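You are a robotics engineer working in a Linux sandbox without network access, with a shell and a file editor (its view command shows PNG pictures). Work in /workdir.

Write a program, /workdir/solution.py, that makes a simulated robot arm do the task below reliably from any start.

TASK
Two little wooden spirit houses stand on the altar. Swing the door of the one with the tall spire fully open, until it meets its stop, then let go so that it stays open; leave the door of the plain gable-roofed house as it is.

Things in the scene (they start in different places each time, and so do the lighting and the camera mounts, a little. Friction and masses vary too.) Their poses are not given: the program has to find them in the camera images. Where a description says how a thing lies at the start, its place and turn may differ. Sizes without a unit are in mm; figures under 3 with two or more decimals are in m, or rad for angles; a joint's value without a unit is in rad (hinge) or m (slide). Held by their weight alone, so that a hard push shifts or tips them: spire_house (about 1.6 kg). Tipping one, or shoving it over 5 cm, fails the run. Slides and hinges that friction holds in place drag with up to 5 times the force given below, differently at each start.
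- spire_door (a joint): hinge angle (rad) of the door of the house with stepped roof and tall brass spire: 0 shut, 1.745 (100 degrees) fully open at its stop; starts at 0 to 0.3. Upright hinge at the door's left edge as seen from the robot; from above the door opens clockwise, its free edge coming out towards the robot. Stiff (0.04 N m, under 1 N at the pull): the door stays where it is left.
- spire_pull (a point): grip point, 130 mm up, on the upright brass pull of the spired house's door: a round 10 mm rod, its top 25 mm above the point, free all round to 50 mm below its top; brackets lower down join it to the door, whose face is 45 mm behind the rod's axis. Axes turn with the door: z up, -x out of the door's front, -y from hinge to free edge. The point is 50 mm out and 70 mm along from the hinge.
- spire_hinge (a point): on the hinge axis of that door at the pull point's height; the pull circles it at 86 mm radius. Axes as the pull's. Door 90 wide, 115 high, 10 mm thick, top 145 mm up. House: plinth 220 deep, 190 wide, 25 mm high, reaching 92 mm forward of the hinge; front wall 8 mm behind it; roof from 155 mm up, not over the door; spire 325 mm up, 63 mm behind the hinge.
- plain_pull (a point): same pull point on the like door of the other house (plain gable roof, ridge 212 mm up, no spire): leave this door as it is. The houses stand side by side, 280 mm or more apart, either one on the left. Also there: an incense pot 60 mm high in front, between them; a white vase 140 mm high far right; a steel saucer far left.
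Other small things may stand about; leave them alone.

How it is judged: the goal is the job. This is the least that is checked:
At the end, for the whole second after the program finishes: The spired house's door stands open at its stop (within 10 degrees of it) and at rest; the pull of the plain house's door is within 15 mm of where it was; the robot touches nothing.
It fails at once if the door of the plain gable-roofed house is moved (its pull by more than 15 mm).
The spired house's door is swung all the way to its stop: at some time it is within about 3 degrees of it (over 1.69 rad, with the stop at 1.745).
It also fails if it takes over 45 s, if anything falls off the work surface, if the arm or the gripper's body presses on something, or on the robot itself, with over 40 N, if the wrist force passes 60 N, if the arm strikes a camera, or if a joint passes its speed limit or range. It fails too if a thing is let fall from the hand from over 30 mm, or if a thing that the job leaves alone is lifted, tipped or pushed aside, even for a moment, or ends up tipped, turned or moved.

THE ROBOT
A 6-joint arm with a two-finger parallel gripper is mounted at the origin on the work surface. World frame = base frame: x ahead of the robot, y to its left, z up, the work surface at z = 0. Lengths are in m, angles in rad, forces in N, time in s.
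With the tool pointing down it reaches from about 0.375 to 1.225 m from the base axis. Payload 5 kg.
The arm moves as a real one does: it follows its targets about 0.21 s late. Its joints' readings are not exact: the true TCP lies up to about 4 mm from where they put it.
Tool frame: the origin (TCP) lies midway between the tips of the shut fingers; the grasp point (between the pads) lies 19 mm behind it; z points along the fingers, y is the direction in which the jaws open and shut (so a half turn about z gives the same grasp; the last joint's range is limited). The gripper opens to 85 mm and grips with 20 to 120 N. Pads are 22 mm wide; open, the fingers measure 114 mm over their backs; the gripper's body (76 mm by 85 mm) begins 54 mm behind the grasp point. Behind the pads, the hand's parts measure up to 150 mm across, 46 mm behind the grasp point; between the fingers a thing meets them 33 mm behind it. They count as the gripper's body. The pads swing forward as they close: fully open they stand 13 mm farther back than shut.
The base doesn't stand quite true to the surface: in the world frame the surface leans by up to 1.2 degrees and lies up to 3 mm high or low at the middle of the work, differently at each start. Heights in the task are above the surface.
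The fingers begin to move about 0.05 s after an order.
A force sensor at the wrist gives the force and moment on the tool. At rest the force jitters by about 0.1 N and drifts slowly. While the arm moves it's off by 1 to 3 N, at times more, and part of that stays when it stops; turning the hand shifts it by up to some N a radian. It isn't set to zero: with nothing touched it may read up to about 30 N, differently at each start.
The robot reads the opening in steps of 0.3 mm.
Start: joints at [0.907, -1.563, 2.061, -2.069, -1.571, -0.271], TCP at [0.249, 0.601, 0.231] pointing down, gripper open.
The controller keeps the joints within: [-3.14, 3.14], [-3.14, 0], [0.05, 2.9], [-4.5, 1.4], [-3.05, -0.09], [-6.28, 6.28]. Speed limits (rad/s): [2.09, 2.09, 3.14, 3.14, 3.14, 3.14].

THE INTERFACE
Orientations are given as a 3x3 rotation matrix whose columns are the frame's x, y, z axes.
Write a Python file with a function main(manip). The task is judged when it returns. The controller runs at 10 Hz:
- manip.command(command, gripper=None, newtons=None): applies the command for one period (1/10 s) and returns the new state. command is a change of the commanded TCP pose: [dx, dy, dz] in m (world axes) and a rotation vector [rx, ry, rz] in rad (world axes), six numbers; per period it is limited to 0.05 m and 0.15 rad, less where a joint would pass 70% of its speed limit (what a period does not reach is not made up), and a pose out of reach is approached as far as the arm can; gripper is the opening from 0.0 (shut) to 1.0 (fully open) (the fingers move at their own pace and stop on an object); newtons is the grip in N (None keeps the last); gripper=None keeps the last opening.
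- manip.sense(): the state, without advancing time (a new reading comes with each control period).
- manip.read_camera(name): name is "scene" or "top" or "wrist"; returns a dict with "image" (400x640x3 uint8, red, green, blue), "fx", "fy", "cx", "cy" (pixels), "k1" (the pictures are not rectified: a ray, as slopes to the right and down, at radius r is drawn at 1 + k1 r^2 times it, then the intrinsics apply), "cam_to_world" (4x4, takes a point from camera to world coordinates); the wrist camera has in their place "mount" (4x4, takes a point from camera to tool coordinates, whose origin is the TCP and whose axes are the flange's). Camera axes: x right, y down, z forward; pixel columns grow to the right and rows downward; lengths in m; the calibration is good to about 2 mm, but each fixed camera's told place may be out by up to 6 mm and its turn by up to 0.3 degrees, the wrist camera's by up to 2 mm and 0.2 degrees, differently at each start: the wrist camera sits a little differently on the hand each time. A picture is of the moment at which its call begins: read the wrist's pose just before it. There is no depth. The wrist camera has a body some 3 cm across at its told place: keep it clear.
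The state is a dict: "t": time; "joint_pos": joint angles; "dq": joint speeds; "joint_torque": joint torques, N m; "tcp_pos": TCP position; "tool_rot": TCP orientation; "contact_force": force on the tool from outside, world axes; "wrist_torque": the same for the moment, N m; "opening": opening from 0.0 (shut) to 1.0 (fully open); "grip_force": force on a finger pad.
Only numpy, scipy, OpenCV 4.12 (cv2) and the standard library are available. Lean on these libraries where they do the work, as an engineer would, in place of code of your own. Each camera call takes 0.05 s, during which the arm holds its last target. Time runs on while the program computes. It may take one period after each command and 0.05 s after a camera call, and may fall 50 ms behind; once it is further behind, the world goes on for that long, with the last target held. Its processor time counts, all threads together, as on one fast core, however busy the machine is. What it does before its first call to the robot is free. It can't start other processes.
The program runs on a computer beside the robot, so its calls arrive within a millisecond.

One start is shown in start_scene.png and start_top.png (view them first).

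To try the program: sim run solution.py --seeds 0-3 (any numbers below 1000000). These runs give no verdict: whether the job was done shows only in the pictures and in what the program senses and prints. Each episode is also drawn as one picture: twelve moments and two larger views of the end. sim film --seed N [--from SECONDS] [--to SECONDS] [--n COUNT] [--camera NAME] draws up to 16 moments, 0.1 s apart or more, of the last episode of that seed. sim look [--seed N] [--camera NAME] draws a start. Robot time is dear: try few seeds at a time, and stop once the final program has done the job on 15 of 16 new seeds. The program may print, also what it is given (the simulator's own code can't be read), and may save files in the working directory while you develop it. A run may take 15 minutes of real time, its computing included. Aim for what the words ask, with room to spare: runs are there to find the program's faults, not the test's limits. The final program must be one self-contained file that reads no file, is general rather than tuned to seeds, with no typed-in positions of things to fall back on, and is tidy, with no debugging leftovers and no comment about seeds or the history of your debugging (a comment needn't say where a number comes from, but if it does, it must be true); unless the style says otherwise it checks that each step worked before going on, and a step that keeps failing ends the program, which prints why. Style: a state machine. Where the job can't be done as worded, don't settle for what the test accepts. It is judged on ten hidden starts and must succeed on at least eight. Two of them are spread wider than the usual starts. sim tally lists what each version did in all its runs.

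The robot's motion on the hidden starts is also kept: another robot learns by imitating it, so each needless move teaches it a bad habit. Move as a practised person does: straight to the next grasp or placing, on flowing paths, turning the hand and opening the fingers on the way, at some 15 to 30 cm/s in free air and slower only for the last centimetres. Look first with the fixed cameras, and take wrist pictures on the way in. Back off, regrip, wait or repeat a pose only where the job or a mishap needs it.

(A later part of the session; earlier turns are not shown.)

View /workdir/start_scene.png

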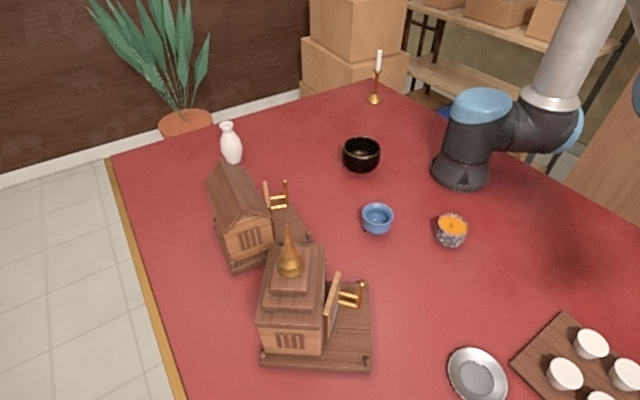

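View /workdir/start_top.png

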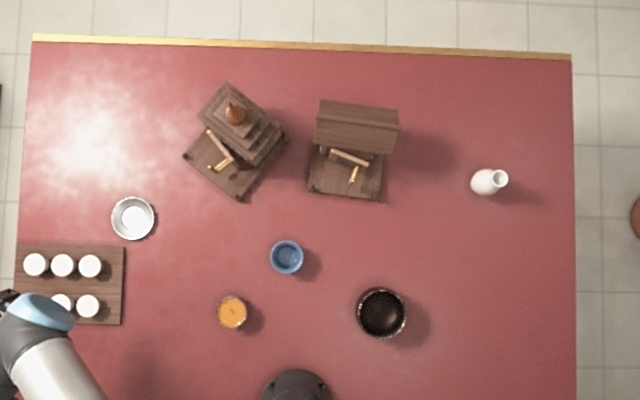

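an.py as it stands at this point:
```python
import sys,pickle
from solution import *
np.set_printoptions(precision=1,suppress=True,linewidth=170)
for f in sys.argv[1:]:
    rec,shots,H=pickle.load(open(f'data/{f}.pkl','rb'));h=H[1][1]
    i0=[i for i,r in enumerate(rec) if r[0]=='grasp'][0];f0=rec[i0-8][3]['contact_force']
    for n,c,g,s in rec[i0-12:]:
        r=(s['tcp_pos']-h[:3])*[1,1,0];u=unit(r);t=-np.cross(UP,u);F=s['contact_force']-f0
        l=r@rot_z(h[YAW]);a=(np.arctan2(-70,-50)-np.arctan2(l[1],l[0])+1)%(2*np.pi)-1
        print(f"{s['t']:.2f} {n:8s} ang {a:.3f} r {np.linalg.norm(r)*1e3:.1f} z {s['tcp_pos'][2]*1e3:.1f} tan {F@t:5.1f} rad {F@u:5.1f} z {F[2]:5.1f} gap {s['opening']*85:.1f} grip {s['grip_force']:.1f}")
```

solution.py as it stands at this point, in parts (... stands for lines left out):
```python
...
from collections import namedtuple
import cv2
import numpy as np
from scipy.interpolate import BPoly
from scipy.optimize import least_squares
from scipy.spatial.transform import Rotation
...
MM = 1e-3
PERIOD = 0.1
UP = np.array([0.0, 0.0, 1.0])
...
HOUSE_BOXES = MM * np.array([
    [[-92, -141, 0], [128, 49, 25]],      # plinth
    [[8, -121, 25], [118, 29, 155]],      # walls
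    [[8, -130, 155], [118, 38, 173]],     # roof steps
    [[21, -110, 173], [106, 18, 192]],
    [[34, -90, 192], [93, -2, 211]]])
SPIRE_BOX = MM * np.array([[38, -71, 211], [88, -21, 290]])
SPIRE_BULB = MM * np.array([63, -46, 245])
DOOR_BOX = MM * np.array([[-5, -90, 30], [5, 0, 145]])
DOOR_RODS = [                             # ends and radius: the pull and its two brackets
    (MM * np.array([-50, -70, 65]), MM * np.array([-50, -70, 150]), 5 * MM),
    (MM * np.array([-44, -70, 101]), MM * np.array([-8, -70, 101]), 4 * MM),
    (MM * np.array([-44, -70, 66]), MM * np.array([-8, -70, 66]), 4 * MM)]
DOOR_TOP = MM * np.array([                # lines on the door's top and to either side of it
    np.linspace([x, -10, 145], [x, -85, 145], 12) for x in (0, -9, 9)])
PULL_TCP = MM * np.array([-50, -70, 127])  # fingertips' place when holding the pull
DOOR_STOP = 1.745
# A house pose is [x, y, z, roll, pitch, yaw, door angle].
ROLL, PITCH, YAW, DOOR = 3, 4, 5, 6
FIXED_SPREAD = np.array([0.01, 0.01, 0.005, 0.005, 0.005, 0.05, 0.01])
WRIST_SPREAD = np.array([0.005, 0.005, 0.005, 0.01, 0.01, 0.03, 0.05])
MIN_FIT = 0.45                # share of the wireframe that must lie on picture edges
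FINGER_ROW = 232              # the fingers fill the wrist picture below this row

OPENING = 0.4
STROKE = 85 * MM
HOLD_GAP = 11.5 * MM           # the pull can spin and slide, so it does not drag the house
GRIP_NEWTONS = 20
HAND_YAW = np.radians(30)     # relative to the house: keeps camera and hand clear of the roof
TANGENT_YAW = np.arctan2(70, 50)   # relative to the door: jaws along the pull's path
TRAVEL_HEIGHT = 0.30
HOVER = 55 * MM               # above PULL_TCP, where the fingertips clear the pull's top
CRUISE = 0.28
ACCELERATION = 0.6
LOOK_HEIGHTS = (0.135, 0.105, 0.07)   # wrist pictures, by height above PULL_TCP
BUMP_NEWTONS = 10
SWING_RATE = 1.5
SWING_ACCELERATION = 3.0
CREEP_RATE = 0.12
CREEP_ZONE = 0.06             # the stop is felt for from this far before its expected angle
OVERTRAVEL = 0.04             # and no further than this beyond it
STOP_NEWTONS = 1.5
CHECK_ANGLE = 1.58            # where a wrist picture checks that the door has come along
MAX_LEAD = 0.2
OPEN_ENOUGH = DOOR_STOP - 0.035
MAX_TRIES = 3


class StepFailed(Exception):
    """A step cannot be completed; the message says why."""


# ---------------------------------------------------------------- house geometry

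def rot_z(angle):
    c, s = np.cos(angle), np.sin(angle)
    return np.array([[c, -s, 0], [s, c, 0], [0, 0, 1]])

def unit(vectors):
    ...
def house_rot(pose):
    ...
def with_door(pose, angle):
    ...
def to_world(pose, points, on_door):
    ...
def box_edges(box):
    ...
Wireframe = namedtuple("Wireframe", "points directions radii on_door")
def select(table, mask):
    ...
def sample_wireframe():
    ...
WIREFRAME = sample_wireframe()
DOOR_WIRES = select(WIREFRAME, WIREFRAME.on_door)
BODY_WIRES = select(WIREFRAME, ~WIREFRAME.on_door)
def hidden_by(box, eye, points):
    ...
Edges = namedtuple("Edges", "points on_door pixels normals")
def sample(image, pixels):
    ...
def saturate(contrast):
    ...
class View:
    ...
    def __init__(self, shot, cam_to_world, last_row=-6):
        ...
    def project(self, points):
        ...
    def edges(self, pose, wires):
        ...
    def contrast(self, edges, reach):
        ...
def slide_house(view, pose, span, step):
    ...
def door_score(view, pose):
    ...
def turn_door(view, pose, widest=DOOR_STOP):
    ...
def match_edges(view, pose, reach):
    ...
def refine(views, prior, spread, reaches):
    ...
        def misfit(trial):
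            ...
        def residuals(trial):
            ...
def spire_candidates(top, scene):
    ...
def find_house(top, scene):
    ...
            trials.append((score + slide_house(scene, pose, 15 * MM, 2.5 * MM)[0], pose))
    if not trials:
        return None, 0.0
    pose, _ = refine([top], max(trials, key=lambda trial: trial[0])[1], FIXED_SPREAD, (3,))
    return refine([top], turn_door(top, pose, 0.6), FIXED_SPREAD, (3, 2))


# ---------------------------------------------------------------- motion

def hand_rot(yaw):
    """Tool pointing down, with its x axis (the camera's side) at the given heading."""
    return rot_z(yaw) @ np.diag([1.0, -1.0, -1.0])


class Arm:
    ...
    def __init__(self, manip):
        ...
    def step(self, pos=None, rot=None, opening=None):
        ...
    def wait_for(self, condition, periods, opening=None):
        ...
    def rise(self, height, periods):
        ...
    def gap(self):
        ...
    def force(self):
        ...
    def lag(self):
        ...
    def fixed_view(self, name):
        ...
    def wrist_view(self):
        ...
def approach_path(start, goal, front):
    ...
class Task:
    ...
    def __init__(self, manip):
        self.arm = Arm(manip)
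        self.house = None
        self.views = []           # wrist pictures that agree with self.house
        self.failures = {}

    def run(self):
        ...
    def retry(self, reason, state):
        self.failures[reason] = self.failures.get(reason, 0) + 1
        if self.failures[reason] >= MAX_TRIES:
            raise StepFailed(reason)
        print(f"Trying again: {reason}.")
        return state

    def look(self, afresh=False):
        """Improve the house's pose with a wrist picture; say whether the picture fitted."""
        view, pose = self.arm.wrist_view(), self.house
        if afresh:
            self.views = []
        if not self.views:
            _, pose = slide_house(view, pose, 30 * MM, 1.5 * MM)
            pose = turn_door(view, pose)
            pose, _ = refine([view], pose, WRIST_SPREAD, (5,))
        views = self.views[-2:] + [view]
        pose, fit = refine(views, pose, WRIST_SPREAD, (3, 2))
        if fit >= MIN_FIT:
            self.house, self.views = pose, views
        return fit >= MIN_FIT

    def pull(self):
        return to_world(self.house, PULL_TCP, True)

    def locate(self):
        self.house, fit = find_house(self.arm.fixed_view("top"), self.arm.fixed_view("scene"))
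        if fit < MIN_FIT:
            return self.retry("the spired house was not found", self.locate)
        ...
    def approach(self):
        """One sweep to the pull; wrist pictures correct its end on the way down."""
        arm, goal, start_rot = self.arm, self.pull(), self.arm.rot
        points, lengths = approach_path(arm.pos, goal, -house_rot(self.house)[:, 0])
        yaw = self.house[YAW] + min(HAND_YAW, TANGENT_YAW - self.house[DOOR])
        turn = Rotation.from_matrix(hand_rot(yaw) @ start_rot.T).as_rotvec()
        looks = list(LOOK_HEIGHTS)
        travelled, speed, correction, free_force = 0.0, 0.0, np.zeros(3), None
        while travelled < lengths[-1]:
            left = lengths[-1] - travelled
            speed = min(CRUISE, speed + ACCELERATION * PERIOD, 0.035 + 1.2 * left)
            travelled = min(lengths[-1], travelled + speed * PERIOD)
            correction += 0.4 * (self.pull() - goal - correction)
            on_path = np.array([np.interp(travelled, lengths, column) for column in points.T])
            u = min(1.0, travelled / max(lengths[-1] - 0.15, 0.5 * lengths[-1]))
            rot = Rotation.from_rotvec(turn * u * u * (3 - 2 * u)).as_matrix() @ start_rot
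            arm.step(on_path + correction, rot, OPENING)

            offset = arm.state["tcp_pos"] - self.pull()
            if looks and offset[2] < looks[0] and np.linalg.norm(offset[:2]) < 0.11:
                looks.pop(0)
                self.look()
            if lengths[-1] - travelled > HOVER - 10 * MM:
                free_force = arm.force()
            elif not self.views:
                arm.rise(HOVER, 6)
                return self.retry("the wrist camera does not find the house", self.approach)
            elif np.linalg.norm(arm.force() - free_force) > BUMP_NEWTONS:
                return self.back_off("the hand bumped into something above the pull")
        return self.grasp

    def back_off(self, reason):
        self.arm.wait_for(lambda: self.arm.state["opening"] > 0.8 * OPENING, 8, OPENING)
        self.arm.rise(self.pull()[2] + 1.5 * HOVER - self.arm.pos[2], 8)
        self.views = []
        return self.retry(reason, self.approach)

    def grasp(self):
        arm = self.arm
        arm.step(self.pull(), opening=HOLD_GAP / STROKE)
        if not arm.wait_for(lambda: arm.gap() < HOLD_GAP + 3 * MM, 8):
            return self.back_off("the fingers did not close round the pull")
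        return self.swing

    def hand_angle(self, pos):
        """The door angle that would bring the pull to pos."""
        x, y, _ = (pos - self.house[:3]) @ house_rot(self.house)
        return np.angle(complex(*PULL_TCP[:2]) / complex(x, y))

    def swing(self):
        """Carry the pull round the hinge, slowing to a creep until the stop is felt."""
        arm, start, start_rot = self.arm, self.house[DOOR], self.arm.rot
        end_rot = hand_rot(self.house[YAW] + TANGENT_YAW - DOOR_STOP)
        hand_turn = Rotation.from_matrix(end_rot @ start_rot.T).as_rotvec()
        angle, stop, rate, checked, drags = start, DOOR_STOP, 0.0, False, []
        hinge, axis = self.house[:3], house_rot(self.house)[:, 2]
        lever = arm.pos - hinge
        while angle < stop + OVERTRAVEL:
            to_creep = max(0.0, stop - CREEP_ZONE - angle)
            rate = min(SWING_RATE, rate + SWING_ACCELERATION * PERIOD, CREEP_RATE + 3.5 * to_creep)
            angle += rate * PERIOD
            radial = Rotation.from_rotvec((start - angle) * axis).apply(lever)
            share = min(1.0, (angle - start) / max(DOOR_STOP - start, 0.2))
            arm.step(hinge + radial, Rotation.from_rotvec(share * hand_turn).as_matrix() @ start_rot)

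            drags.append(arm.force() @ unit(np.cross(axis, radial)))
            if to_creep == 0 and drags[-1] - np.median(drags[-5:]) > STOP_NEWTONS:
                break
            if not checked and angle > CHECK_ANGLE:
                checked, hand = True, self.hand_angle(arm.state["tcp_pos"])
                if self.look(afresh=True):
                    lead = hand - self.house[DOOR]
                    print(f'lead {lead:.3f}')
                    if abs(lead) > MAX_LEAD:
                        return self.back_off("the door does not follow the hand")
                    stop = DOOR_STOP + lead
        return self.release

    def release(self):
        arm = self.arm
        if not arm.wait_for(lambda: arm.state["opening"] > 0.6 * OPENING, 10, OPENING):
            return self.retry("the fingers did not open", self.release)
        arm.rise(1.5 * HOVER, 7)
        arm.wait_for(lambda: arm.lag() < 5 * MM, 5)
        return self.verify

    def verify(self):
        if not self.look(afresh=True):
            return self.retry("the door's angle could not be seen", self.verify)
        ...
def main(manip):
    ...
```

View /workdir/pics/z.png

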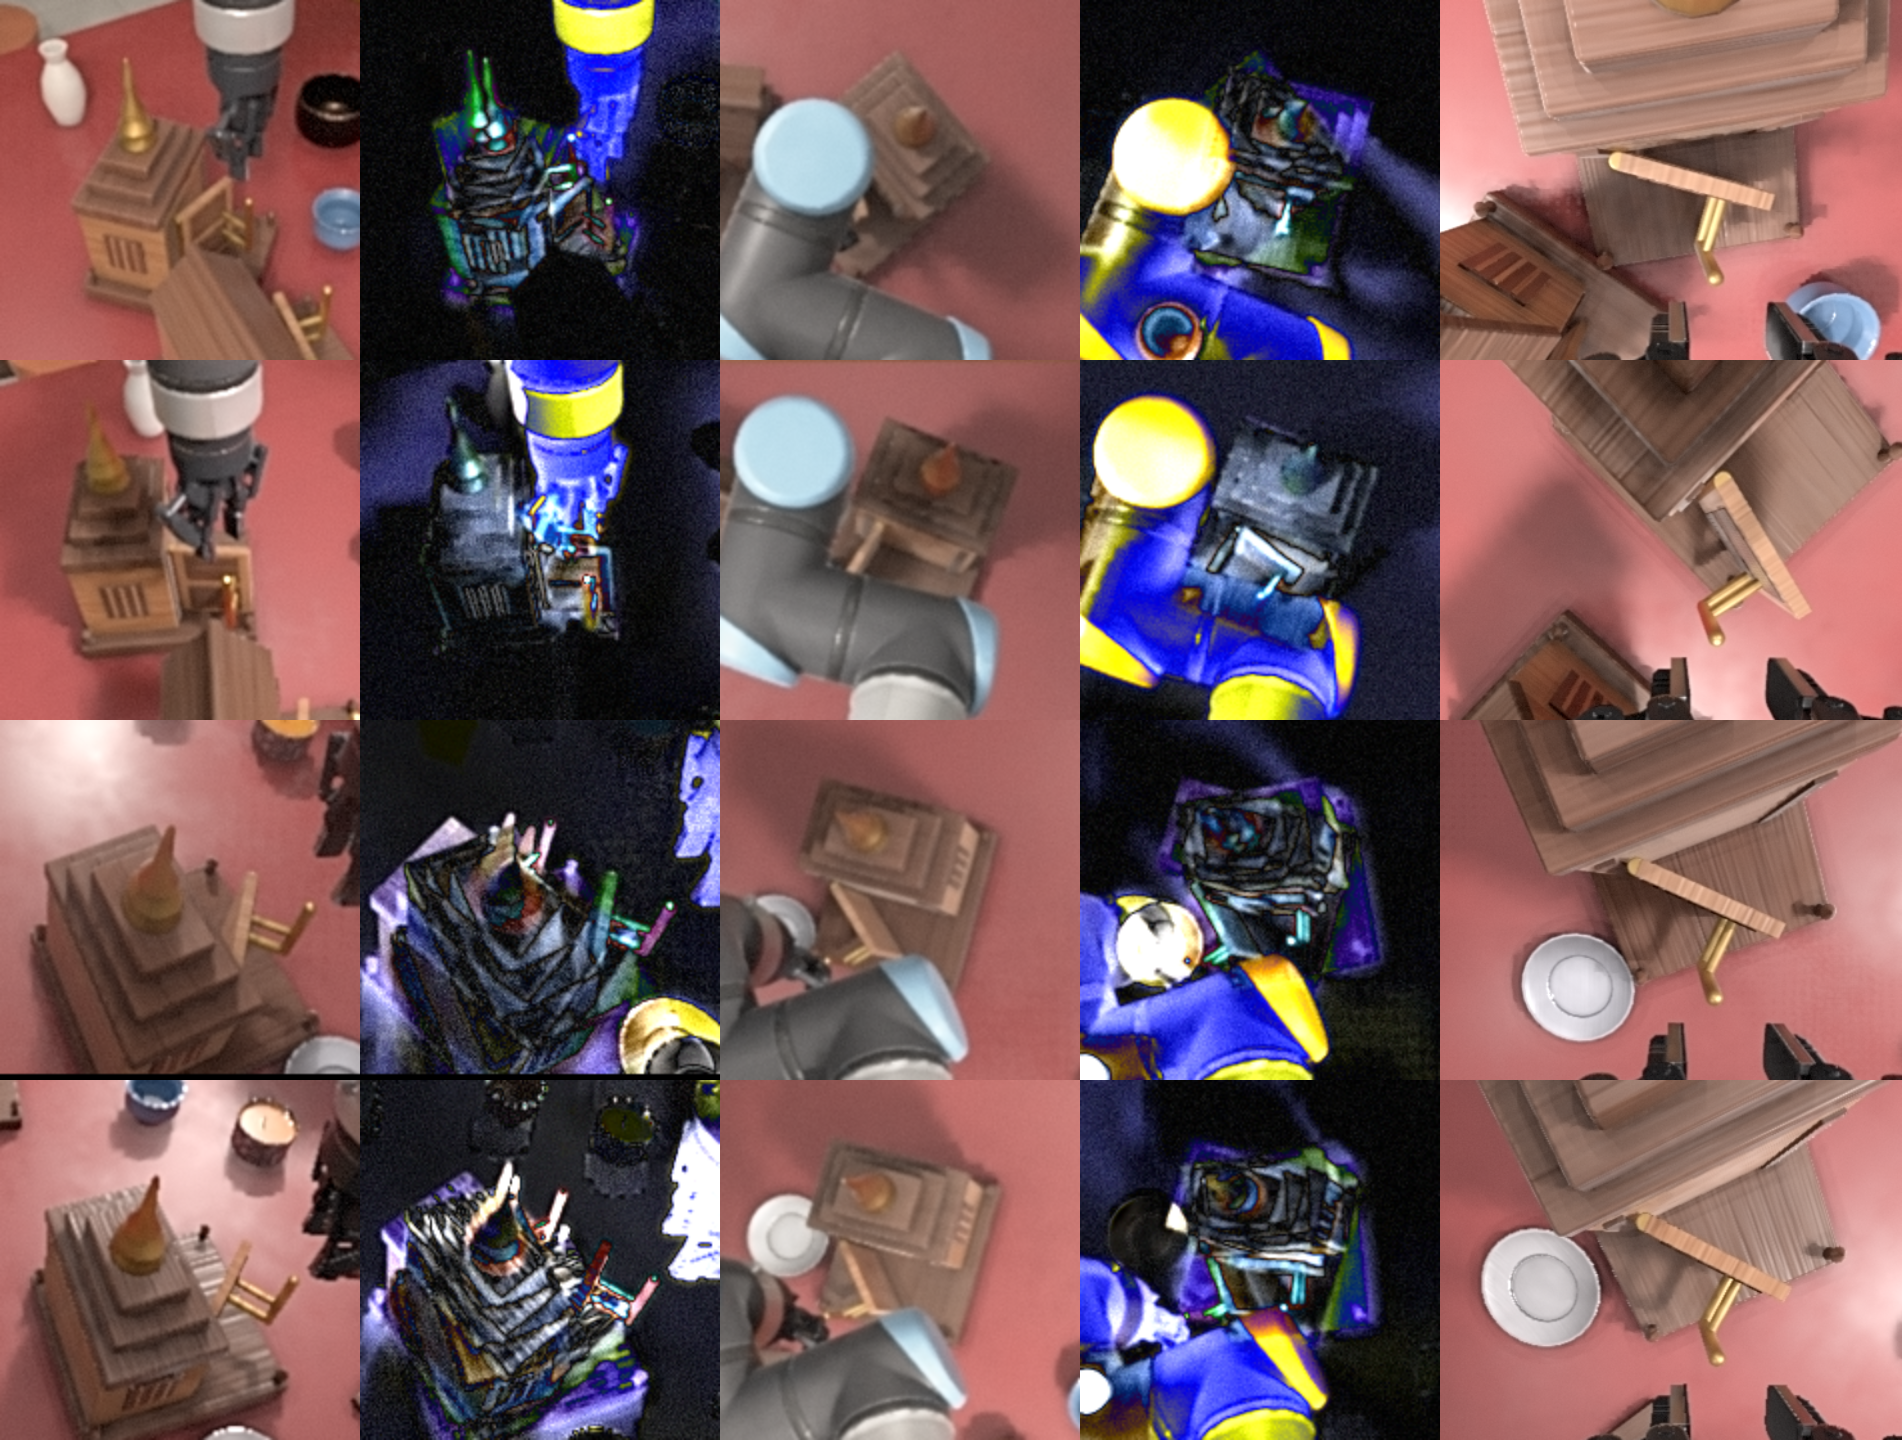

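```bash
cd /workdir; python3 - <<'E'
s=open('solution.py').read()
def rep(a,b):
    global s
    assert s.count(a)==1,a
    s=s.replace(a,b)
def between(a,b,new):
    global s
    i=s.index(a);j=s.index(b,i);s=s[:i]+new+s[j:]
between('OPENING = 0.4','class StepFailed','''OPENING = 0.4
STROKE = 85 * MM
GRIP_NEWTONS = 50             # firm enough that the round pull does not spin in the pads
HAND_YAW = np.radians(35)     # relative to the door: keeps camera and hand clear of the roof
TRAVEL_HEIGHT = 0.30
HOVER = 55 * MM               # above PULL_TCP, where the fingertips clear the pull's top
CRUISE = 0.28
ACCELERATION = 0.6
LOOK_HEIGHTS = (0.135, 0.105, 0.07)   # wrist pictures, by height above PULL_TCP
BUMP_NEWTONS = 10

SWING_RATE = 1.4
SWING_ACCELERATION = 3.0
CREEP_RATE = 0.12
CORNER_CUT = 0.01             # share of an arc's radius that the lagging arm loses, per rate squared
PRESS_NEWTONS = 12            # downward on the pull, so that the house grips the surface
PRESS_GAIN = 0.02 * MM        # per newton and period
JAM_NEWTONS = 35
CHECK_ANGLE = 1.58            # where a wrist picture checks that the door has come along
MAX_LEAD = 0.2                # of the hand's angle over the door's
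CREEP_ZONE = 0.06             # the stop is felt for from this far before its expected angle
OVERTRAVEL = 0.045            # and no further than this beyond it
STOP_MOMENT = 0.15
OPEN_ENOUGH = DOOR_STOP - 0.035
MAX_TRIES = 3


''')
rep("self.house[YAW] + min(HAND_YAW, TANGENT_YAW - self.house[DOOR])","self.house[YAW] - self.house[DOOR] + HAND_YAW")
between('    def grasp(self)','    def release','''    def grasp(self):
        arm = self.arm
        self.free_force = arm.force()
        arm.step(self.pull(), opening=0.0)
        held = arm.wait_for(lambda: arm.state["grip_force"] > 0.3 * GRIP_NEWTONS, 10)
        if not (held and 6 * MM < arm.gap() < 14 * MM):
            return self.back_off("the fingers did not close on the pull")
        return self.swing

    def swing(self):
        """Turn hand and door as one about the hinge, slowing to a creep to meet the stop.

        A stiff door would otherwise turn the whole house: the firm grip keeps the hinge in
        its place and a light press keeps the house from sliding.
        """
        arm, start = self.arm, self.house[DOOR]
        hinge, axis = self.house[:3], house_rot(self.house)[:, 2]
        centre = hinge + axis * ((arm.pos - hinge) @ axis)
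        lever, start_rot = arm.pos - centre, arm.rot
        angle, stop, rate, sink, checked, moments = start, DOOR_STOP, 0.0, 0.0, False, []
        while angle < stop + OVERTRAVEL:
            to_creep = max(0.0, stop - CREEP_ZONE - angle)
            rate = min(SWING_RATE, rate + SWING_ACCELERATION * PERIOD, CREEP_RATE + 3.5 * to_creep)
            angle += rate * PERIOD
            sink += PRESS_GAIN * (PRESS_NEWTONS - (arm.force() - self.free_force)[2])
            turn = Rotation.from_rotvec((start - angle) * axis).as_matrix()
            radial = turn @ lever
            arm.step(centre + radial * (1 + CORNER_CUT * rate ** 2) - sink * UP, turn @ start_rot)

            if arm.gap() < 5 * MM:
                return self.back_off("the pull slipped from the fingers")
            if np.linalg.norm(arm.force() - self.free_force) > JAM_NEWTONS:
                return self.back_off("the door resists too much")
            moments.append(axis @ (arm.state["wrist_torque"] + np.cross(radial, arm.force())))
            if to_creep == 0 and moments[-1] - np.median(moments[-5:]) > STOP_MOMENT:
                break
            if not checked and angle > CHECK_ANGLE:
                checked = True
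                turned = Rotation.from_matrix(start_rot @ np.transpose(arm.state["tool_rot"]))
                if self.look(afresh=True):
                    lead = start + turned.as_rotvec() @ axis - self.house[DOOR]
                    if abs(lead) > MAX_LEAD:
                        return self.back_off("the door does not follow the hand")
                    stop += lead
        return self.release

''')
rep("        self.failures = {}\n","        self.free_force = None    # the wrist's reading with nothing touched\n        self.failures = {}\n")
rep("travelled, speed, correction, free_force = 0.0, 0.0, np.zeros(3), None","travelled, speed, correction = 0.0, 0.0, np.zeros(3)")
rep("                free_force = arm.force()","                self.free_force = arm.force()")
rep("arm.force() - free_force","arm.force() - self.free_force")
between('    def look(self','    def pull','''    def look(self, afresh=False):
        """Improve the house's pose with a wrist picture; say whether the picture fitted."""
        view = self.arm.wrist_view()
        if afresh:
            self.views = []
        views = self.views[-2:] + [view]
        if self.views:
            pose, fit = refine(views, self.house, WRIST_SPREAD, (3, 2))
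        else:
            pose, fit = search_near(view, self.house, [0.0])
            if fit < MIN_FIT:
                pose, fit = search_near(view, self.house, np.arange(-0.5, 0.21, 0.05))
        if fit >= MIN_FIT:
            self.house, self.views = pose, views
        return fit >= MIN_FIT

''')
rep('''# ---------------------------------------------------------------- motion''','''def search_near(view, guess, turns):
    """Pose of the house in a wrist picture, near a guess turned by any of the given angles."""
    trials = (slide_house(view, guess + turn * np.eye(7)[YAW], 30 * MM, 1.5 * MM) for turn in turns)
    pose = max(trials, key=lambda trial: trial[0])[1]
    return refine([view], turn_door(view, pose), WRIST_SPREAD, (5, 3, 2))


# ---------------------------------------------------------------- motion''')
open('solution.py','w').write(s)
E
sed -i 's/ gap {s/ M {(s["wrist_torque"]+np.cross(r,s["contact_force"]))[2]:.2f} gap {s/' an.py
cat solution.py dbg_tail.py > dbg.py; sim run dbg.py --seeds 3,5,8,11 | tee out.txt; L=$(grep -o 'r_[0-9]*$' out.txt); python3 an.py $L | grep -v approach | awk '$2=="grasp"||($2=="swing"&&($4>1.66||NR%2==0))||($2=="release"&&$(NF-2)<33)'; python3 mv.py $L
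```

View /workdir/pics/z.png

```text
seed 3: ran (10.31 s, 0.16 s of it while the program computed)
  peaks (forces smoothed over 0.04 s; joint_speed as a share of its limit): {'wrist_N': 14.12, 'joint_speed': 0.52}
  printed:
    
       fit 1 [ 0.5781 -0.0966 -0.0013 -0.0007 -0.0037 -0.2205  0.0599] 0.68 [ 0.5102 -0.15    0.1255]  locate end t=0.26
       fit 1 [ 0.5776 -0.0944  0.0015  0.0082 -0.015  -0.2191  0.0409] 0.71 [ 0.5094 -0.1503  0.127 ]
       fit 2 [ 0.5784 -0.0944  0.0018  0.0148 -0.0202 -0.2182  0.0405] 0.71 [ 0.5096 -0.1511  0.1266]
       fit 3 [ 0.5788 -0.0943  0.0017  0.0178 -0.0226 -0.2169  0.0401] 0.71 [ 0.5098 -0.1515  0.1262]  approach end t=4.71  grasp end t=5.01
       fit 1 [ 0.5819 -0.0921  0.0016  0.0157 -0.02   -0.2462  1.3509] 0.78 [ 0.5107 -0.0423  0.128 ]  swing end t=7.76  release end t=8.86
       fit 1 [ 0.5832 -0.0931  0.0032  0.0091 -0.0178 -0.2471  1.7598] 0.64 [ 0.5387 -0.0194  0.1301]The door stands open at 100.8 degrees.
      verify end t=8.91log r_413241
seed 5: ran (10.06 s, 0.21 s of it while the program computed)
  peaks (forces smoothed over 0.04 s; joint_speed as a share of its limit): {'wrist_N': 21.33, 'joint_speed': 0.5}
  printed:
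    
       fit 1 [ 0.6787 -0.0768  0.0009  0.0014 -0.0016 -0.3763  0.2703] 0.83 [ 0.5964 -0.1027  0.1277]  locate end t=0.31
       fit 1 [ 0.6839 -0.0774  0.0021  0.004   0.0009 -0.3721  0.3085] 0.7 [ 0.6011 -0.1009  0.1291]
       fit 2 [ 0.684  -0.0774  0.0011  0.0105  0.0017 -0.3687  0.3113] 0.68 [ 0.6013 -0.1017  0.128 ]
       fit 3 [ 0.684  -0.077   0.0006  0.0168  0.0014 -0.3674  0.3109] 0.69 [ 0.6013 -0.1023  0.1273]  approach end t=4.66  grasp end t=4.96
       fit 1 [ 0.6851 -0.0768  0.0012  0.0134  0.0037 -0.3767  1.3929] 0.72 [ 0.6268 -0.0157  0.1293]  swing end t=7.51  release end t=8.61
       fit 1 [ 0.6857 -0.0771  0.001   0.0114  0.002  -0.3936  1.7571] 0.8 [0.6548 0.0016 0.129 ]The door stands open at 100.7 degrees.
      verify end t=8.66log r_424557
seed 8: ran (9.32 s, 0.47 s of it while the program computed)
  peaks (forces smoothed over 0.04 s; joint_speed as a share of its limit): {'wrist_N': 15.9, 'joint_speed': 0.51}
  printed:
    
       fit 1 [ 0.5671  0.3241  0.0006 -0.0013 -0.0003  0.2092  0.1204] 0.71 [0.5235 0.2501 0.1277]  locate end t=0.57
       fit 1 [ 0.5681  0.3264  0.0024 -0.0001  0.0032  0.2161  0.1563] 0.77 [0.5228 0.2535 0.1295]
       fit 2 [0.5677 0.3268 0.003  0.0002 0.0049 0.2128 0.149 ] 0.75 [0.5229 0.2537 0.1302]
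       fit 3 [0.5676 0.327  0.003  0.0007 0.006  0.2116 0.1475] 0.75 [0.5229 0.2539 0.1302]  approach end t=3.82  grasp end t=4.12
       fit 1 [ 0.5697  0.3309  0.0034 -0.0037  0.0056  0.1907  1.3312] 0.73 [0.486  0.3476 0.1309]  swing end t=6.77  release end t=7.87
       fit 1 [ 0.5716  0.3306  0.003  -0.0084  0.0051  0.1813  1.7361] 0.8 [0.5014 0.3805 0.1299]The door stands open at 99.5 degrees.
      verify end t=7.92log r_454924
seed 11: ran (9.03 s, 0.18 s of it while the program computed)
  peaks (forces smoothed over 0.04 s; joint_speed as a share of its limit): {'wrist_N': 16.97, 'joint_speed': 0.52}
  printed:
    
       fit 1 [ 0.5001  0.3152 -0.0018  0.0001 -0.0013  0.1215  0.1782] 0.76 [0.4461 0.2481 0.1251]  locate end t=0.28
       fit 1 [ 0.5097  0.3129 -0.0014  0.0005 -0.0052  0.1109  0.1929] 0.71 [0.4534 0.2472 0.1253]
       fit 2 [ 0.5101  0.3134 -0.0024  0.0005 -0.0073  0.1107  0.1908] 0.74 [0.4538 0.2475 0.1241]
       fit 3 [ 0.5104  0.3137 -0.003  -0.0005 -0.0097  0.1117  0.195 ] 0.68 [0.4536 0.2481 0.1235]  approach end t=3.43  grasp end t=3.73
       fit 1 [ 0.5137  0.3197 -0.0018 -0.0028 -0.0087  0.0816  1.3163] 0.75 [0.43   0.3442 0.1244]  swing end t=6.48  release end t=7.58
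       fit 1 [ 0.5155  0.3183 -0.0022 -0.0075 -0.0062  0.0741  1.7587] 0.68 [0.4509 0.3768 0.124 ]The door stands open at 100.8 degrees.
      verify end t=7.63log r_411137
seed 3 drawn, picture: /workdir/pics/film_28_3.png
seed 5 drawn, picture: /workdir/pics/film_28_5.png
seed 8 drawn, picture: /workdir/pics/film_28_8.png
seed 11 drawn, picture: /workdir/pics/film_28_11.png
4 run
4.81 grasp    ang 0.041 r 89.6 z 129.3 tan   0.6 rad  -0.3 z  -0.7 M 0.19 gap 28.1 grip 0.0
4.91 grasp    ang 0.041 r 89.6 z 127.5 tan   1.0 rad  -0.2 z  -0.7 M 0.16 gap 13.3 grip 0.0
5.01 grasp    ang 0.036 r 89.6 z 127.2 tan   3.1 rad   2.7 z  11.8 M -0.00 gap 7.8 grip 49.6
5.11 swing    ang 0.034 r 89.5 z 127.2 tan   2.1 rad   3.4 z  13.6 M 0.11 gap 7.8 grip 49.8
5.31 swing    ang 0.077 r 89.5 z 127.2 tan  -1.9 rad   1.7 z   9.8 M 0.48 gap 7.8 grip 49.4
5.51 swing    ang 0.223 r 89.6 z 127.1 tan  -1.8 rad   4.5 z   9.4 M 0.45 gap 7.8 grip 49.4
5.71 swing    ang 0.460 r 89.3 z 127.1 tan  -0.8 rad   5.3 z  10.8 M 0.34 gap 7.8 grip 49.4
5.91 swing    ang 0.727 r 88.6 z 127.3 tan  -1.6 rad   5.8 z   8.4 M 0.37 gap 7.8 grip 49.3
6.11 swing    ang 1.000 r 87.9 z 127.5 tan  -2.5 rad   4.2 z   7.7 M 0.40 gap 7.8 grip 49.1
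6.31 swing    ang 1.274 r 87.2 z 127.8 tan  -1.8 rad   4.6 z   3.9 M 0.31 gap 7.8 grip 48.8
6.56 swing    ang 1.513 r 86.3 z 128.2 tan  -2.1 rad   5.2 z   6.7 M 0.31 gap 7.8 grip 49.1
6.76 swing    ang 1.625 r 85.9 z 128.3 tan  -1.4 rad   5.9 z   8.4 M 0.24 gap 7.8 grip 49.3
6.86 swing    ang 1.668 r 85.7 z 128.4 tan  -2.0 rad   6.3 z   8.8 M 0.28 gap 7.8 grip 49.4
6.96 swing    ang 1.698 r 85.5 z 128.5 tan  -1.9 rad   6.5 z  10.0 M 0.29 gap 7.8 grip 49.4
7.06 swing    ang 1.720 r 85.5 z 128.5 tan  -2.1 rad   6.1 z  10.6 M 0.30 gap 7.8 grip 49.5
7.16 swing    ang 1.736 r 85.4 z 128.5 tan  -2.4 rad   6.3 z  10.6 M 0.31 gap 7.8 grip 49.5
7.26 swing    ang 1.750 r 85.4 z 128.5 tan  -2.3 rad   6.3 z  10.5 M 0.30 gap 7.8 grip 49.5
7.36 swing    ang 1.763 r 85.4 z 128.5 tan  -2.5 rad   6.6 z  10.5 M 0.34 gap 7.8 grip 49.6
7.46 swing    ang 1.775 r 85.3 z 128.6 tan  -2.6 rad   6.6 z  10.7 M 0.33 gap 7.8 grip 49.6
7.56 swing    ang 1.787 r 85.3 z 128.6 tan  -2.3 rad   6.3 z  10.7 M 0.32 gap 7.8 grip 49.6
7.66 swing    ang 1.799 r 85.2 z 128.6 tan  -2.6 rad   6.4 z  10.8 M 0.33 gap 7.8 grip 49.6
7.76 swing    ang 1.812 r 85.2 z 128.6 tan  -2.6 rad   6.5 z  10.9 M 0.33 gap 7.8 grip 49.6
7.86 release  ang 1.821 r 85.2 z 128.4 tan  -2.5 rad   0.4 z  -0.4 M 0.08 gap 13.9 grip 0.0
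7.96 release  ang 1.826 r 85.2 z 128.2 tan  -2.2 rad   0.2 z  -0.4 M 0.05 gap 28.7 grip 0.0
4.76 grasp    ang 0.287 r 86.5 z 131.9 tan   0.6 rad   0.1 z   0.1 M 0.57 gap 28.1 grip 0.0
4.86 grasp    ang 0.287 r 86.5 z 129.3 tan   0.6 rad   0.2 z   0.4 M 0.58 gap 13.3 grip 0.0
4.96 grasp    ang 0.282 r 86.2 z 128.7 tan   1.9 rad   7.0 z  18.1 M 0.50 gap 8.1 grip 49.7
5.16 swing    ang 0.291 r 85.8 z 128.7 tan  -1.2 rad   6.5 z  20.0 M 0.80 gap 8.1 grip 49.9
5.36 swing    ang 0.388 r 85.7 z 128.8 tan  -1.0 rad   6.3 z  17.2 M 0.69 gap 8.1 grip 49.7
5.56 swing    ang 0.595 r 85.4 z 129.1 tan  -2.3 rad   5.1 z  15.5 M 0.68 gap 8.1 grip 49.4
5.76 swing    ang 0.865 r 84.8 z 129.6 tan  -2.3 rad   5.4 z  14.7 M 0.49 gap 8.1 grip 49.3
5.96 swing    ang 1.148 r 84.4 z 130.0 tan  -3.2 rad   4.6 z  14.3 M 0.30 gap 8.1 grip 49.2
6.16 swing    ang 1.413 r 84.1 z 130.3 tan  -2.2 rad   3.2 z  12.3 M -0.02 gap 8.1 grip 49.0
6.41 swing    ang 1.596 r 84.0 z 130.5 tan  -2.6 rad   2.7 z  12.2 M -0.12 gap 8.1 grip 49.0
6.61 swing    ang 1.675 r 83.9 z 130.6 tan  -2.5 rad   2.9 z  12.1 M -0.21 gap 8.1 grip 49.0
6.71 swing    ang 1.699 r 83.9 z 130.5 tan  -2.6 rad   2.7 z  12.7 M -0.22 gap 8.1 grip 49.0
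6.81 swing    ang 1.717 r 83.9 z 130.6 tan  -2.7 rad   2.9 z  12.7 M -0.22 gap 8.1 grip 49.0
6.91 swing    ang 1.732 r 83.9 z 130.6 tan  -2.5 rad   2.7 z  12.3 M -0.24 gap 8.1 grip 49.0
7.01 swing    ang 1.746 r 83.9 z 130.6 tan  -2.6 rad   2.8 z  12.5 M -0.25 gap 8.1 grip 49.0
7.11 swing    ang 1.758 r 83.9 z 130.6 tan  -2.9 rad   2.8 z  12.3 M -0.23 gap 8.1 grip 49.0
7.21 swing    ang 1.771 r 83.9 z 130.6 tan  -3.0 rad   2.9 z  12.5 M -0.23 gap 8.1 grip 49.0
7.31 swing    ang 1.783 r 83.9 z 130.6 tan  -2.9 rad   2.5 z  12.3 M -0.25 gap 8.1 grip 49.0
7.41 swing    ang 1.795 r 83.7 z 130.6 tan  -4.6 rad  -1.0 z  11.9 M -0.08 gap 8.1 grip 49.0
7.51 swing    ang 1.807 r 83.6 z 130.6 tan  -4.2 rad  -1.8 z  11.2 M -0.10 gap 8.1 grip 48.9
7.61 release  ang 1.816 r 83.7 z 130.4 tan  -1.7 rad  -3.2 z   0.3 M -0.41 gap 13.9 grip 0.0
7.71 release  ang 1.820 r 83.9 z 129.9 tan  -1.9 rad  -3.2 z   0.3 M -0.41 gap 28.7 grip 0.0
3.92 grasp    ang 0.139 r 85.8 z 133.1 tan   0.4 rad  -1.3 z  -0.8 M -0.25 gap 28.1 grip 0.0
4.02 grasp    ang 0.139 r 85.8 z 131.4 tan   0.3 rad  -1.1 z  -0.3 M -0.24 gap 13.3 grip 0.0
4.12 grasp    ang 0.136 r 85.6 z 131.1 tan   2.3 rad   5.5 z  13.2 M -0.40 gap 7.8 grip 49.5
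4.22 swing    ang 0.135 r 85.5 z 131.0 tan   1.8 rad   5.7 z  14.2 M -0.34 gap 7.8 grip 49.7
4.42 swing    ang 0.180 r 85.4 z 131.1 tan  -1.4 rad   4.2 z  12.1 M -0.05 gap 7.8 grip 49.4
4.62 swing    ang 0.333 r 85.4 z 131.1 tan  -0.8 rad   3.4 z  12.8 M -0.09 gap 7.8 grip 49.4
4.82 swing    ang 0.581 r 85.1 z 131.2 tan   1.5 rad   3.5 z  12.6 M -0.28 gap 7.8 grip 49.5
5.02 swing    ang 0.860 r 85.0 z 131.2 tan   2.3 rad   4.8 z  12.4 M -0.30 gap 7.8 grip 49.4
5.22 swing    ang 1.143 r 85.0 z 131.3 tan   4.5 rad   4.5 z  11.0 M -0.41 gap 7.8 grip 49.3
5.42 swing    ang 1.408 r 85.1 z 131.2 tan   5.8 rad   5.6 z   8.0 M -0.47 gap 7.8 grip 49.0
5.67 swing    ang 1.605 r 85.2 z 131.2 tan   6.2 rad   7.7 z   9.9 M -0.42 gap 7.8 grip 49.3
5.77 swing    ang 1.662 r 85.3 z 131.2 tan   7.2 rad   7.6 z  10.2 M -0.49 gap 7.8 grip 49.3
5.87 swing    ang 1.706 r 85.3 z 131.1 tan   7.5 rad   8.1 z  11.0 M -0.50 gap 7.8 grip 49.3
5.97 swing    ang 1.737 r 85.3 z 131.1 tan   7.2 rad   7.8 z  10.9 M -0.46 gap 7.8 grip 49.3
6.07 swing    ang 1.759 r 85.3 z 131.1 tan   7.0 rad   8.5 z  10.9 M -0.44 gap 7.8 grip 49.3
6.17 swing    ang 1.776 r 85.3 z 131.1 tan   7.9 rad   8.2 z  11.2 M -0.51 gap 7.8 grip 49.3
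6.27 swing    ang 1.790 r 85.3 z 131.1 tan   7.5 rad   8.9 z  11.4 M -0.46 gap 7.8 grip 49.3
6.37 swing    ang 1.803 r 85.3 z 131.1 tan   7.9 rad   8.6 z  11.0 M -0.51 gap 7.8 grip 49.3
6.47 swing    ang 1.816 r 85.4 z 131.1 tan   7.8 rad   8.9 z  11.5 M -0.49 gap 7.8 grip 49.3
6.57 swing    ang 1.828 r 85.4 z 131.1 tan   7.7 rad   8.5 z  11.1 M -0.48 gap 7.8 grip 49.3
6.67 swing    ang 1.840 r 85.4 z 131.1 tan   7.7 rad   8.7 z  11.2 M -0.49 gap 7.8 grip 49.3
6.77 swing    ang 1.852 r 85.4 z 131.1 tan   7.9 rad   8.9 z  11.0 M -0.48 gap 7.8 grip 49.3
6.87 release  ang 1.861 r 85.3 z 130.8 tan   7.6 rad   3.0 z  -0.4 M -0.65 gap 13.9 grip 0.0
6.97 release  ang 1.864 r 85.4 z 130.4 tan   7.9 rad   3.0 z   0.1 M -0.67 gap 28.7 grip 0.0
3.53 grasp    ang 0.206 r 86.9 z 125.7 tan  -0.1 rad   0.4 z   0.4 M -0.36 gap 28.1 grip 0.0
3.63 grasp    ang 0.207 r 86.9 z 124.4 tan   1.8 rad  -2.0 z   1.2 M -0.52 gap 13.3 grip 1.0
3.73 grasp    ang 0.203 r 86.6 z 124.2 tan   1.6 rad   6.7 z  13.8 M -0.50 gap 8.1 grip 50.0
3.83 swing    ang 0.202 r 86.6 z 124.2 tan   0.5 rad   6.9 z  14.8 M -0.39 gap 8.1 grip 50.1
4.03 swing    ang 0.248 r 86.5 z 124.2 tan  -1.7 rad   5.6 z  12.9 M -0.19 gap 8.1 grip 49.9
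4.23 swing    ang 0.399 r 86.8 z 124.1 tan  -0.8 rad   5.7 z  12.4 M -0.23 gap 8.1 grip 49.9
4.43 swing    ang 0.642 r 86.9 z 123.9 tan   0.1 rad   5.5 z  12.7 M -0.24 gap 8.1 grip 49.9
4.63 swing    ang 0.914 r 87.1 z 123.7 tan   1.0 rad   6.7 z  10.7 M -0.18 gap 8.1 grip 49.7
4.83 swing    ang 1.189 r 87.3 z 123.6 tan   1.6 rad   6.1 z   7.3 M -0.10 gap 8.1 grip 49.4
5.03 swing    ang 1.438 r 87.2 z 123.5 tan   2.0 rad   5.7 z   6.8 M 0.01 gap 8.1 grip 49.3
5.28 swing    ang 1.621 r 87.2 z 123.5 tan   2.5 rad   7.2 z   9.4 M 0.07 gap 8.1 grip 49.6
5.38 swing    ang 1.681 r 87.1 z 123.5 tan   2.9 rad   7.7 z   9.6 M 0.07 gap 8.1 grip 49.6
5.48 swing    ang 1.730 r 87.1 z 123.5 tan   3.2 rad   7.8 z   9.5 M 0.05 gap 8.1 grip 49.6
5.58 swing    ang 1.766 r 87.0 z 123.4 tan   2.6 rad   8.2 z  10.3 M 0.14 gap 8.1 grip 49.6
5.68 swing    ang 1.791 r 87.0 z 123.5 tan   2.6 rad   8.4 z  10.1 M 0.16 gap 8.1 grip 49.7
5.78 swing    ang 1.809 r 87.0 z 123.4 tan   2.4 rad   8.4 z  10.7 M 0.17 gap 8.1 grip 49.7
5.88 swing    ang 1.825 r 87.0 z 123.4 tan   2.6 rad   8.0 z  11.4 M 0.16 gap 8.1 grip 49.8
5.98 swing    ang 1.838 r 87.0 z 123.4 tan   2.5 rad   9.0 z  11.5 M 0.19 gap 8.1 grip 49.8
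6.08 swing    ang 1.850 r 87.0 z 123.4 tan   2.5 rad   9.1 z  11.9 M 0.19 gap 8.1 grip 49.8
6.18 swing    ang 1.863 r 87.0 z 123.5 tan   2.6 rad   8.8 z  11.7 M 0.20 gap 8.1 grip 49.8
6.28 swing    ang 1.874 r 87.0 z 123.4 tan   2.6 rad   8.7 z  11.7 M 0.19 gap 8.1 grip 49.8
6.38 swing    ang 1.887 r 87.0 z 123.5 tan   2.5 rad   9.0 z  11.8 M 0.20 gap 8.1 grip 49.8
6.48 swing    ang 1.899 r 87.0 z 123.4 tan   2.7 rad   9.3 z  11.6 M 0.20 gap 8.1 grip 49.8
6.58 release  ang 1.906 r 86.9 z 123.1 tan   1.4 rad   2.4 z   0.3 M 0.01 gap 13.9 grip 0.0
6.68 release  ang 1.909 r 86.8 z 122.7 tan   1.9 rad   2.4 z   0.4 M -0.03 gap 28.7 grip 0.0
r_413241 house moved mm,mm,deg [ 5.2 -1.5 -1.4]
r_424557 house moved mm,mm,deg [ 4.8 -0.8 -1.8]
r_454924 house moved mm,mm,deg [ 5.3  1.8 -2. ]
r_411137 house moved mm,mm,deg [ 8.7 -0.1 -3. ]
```

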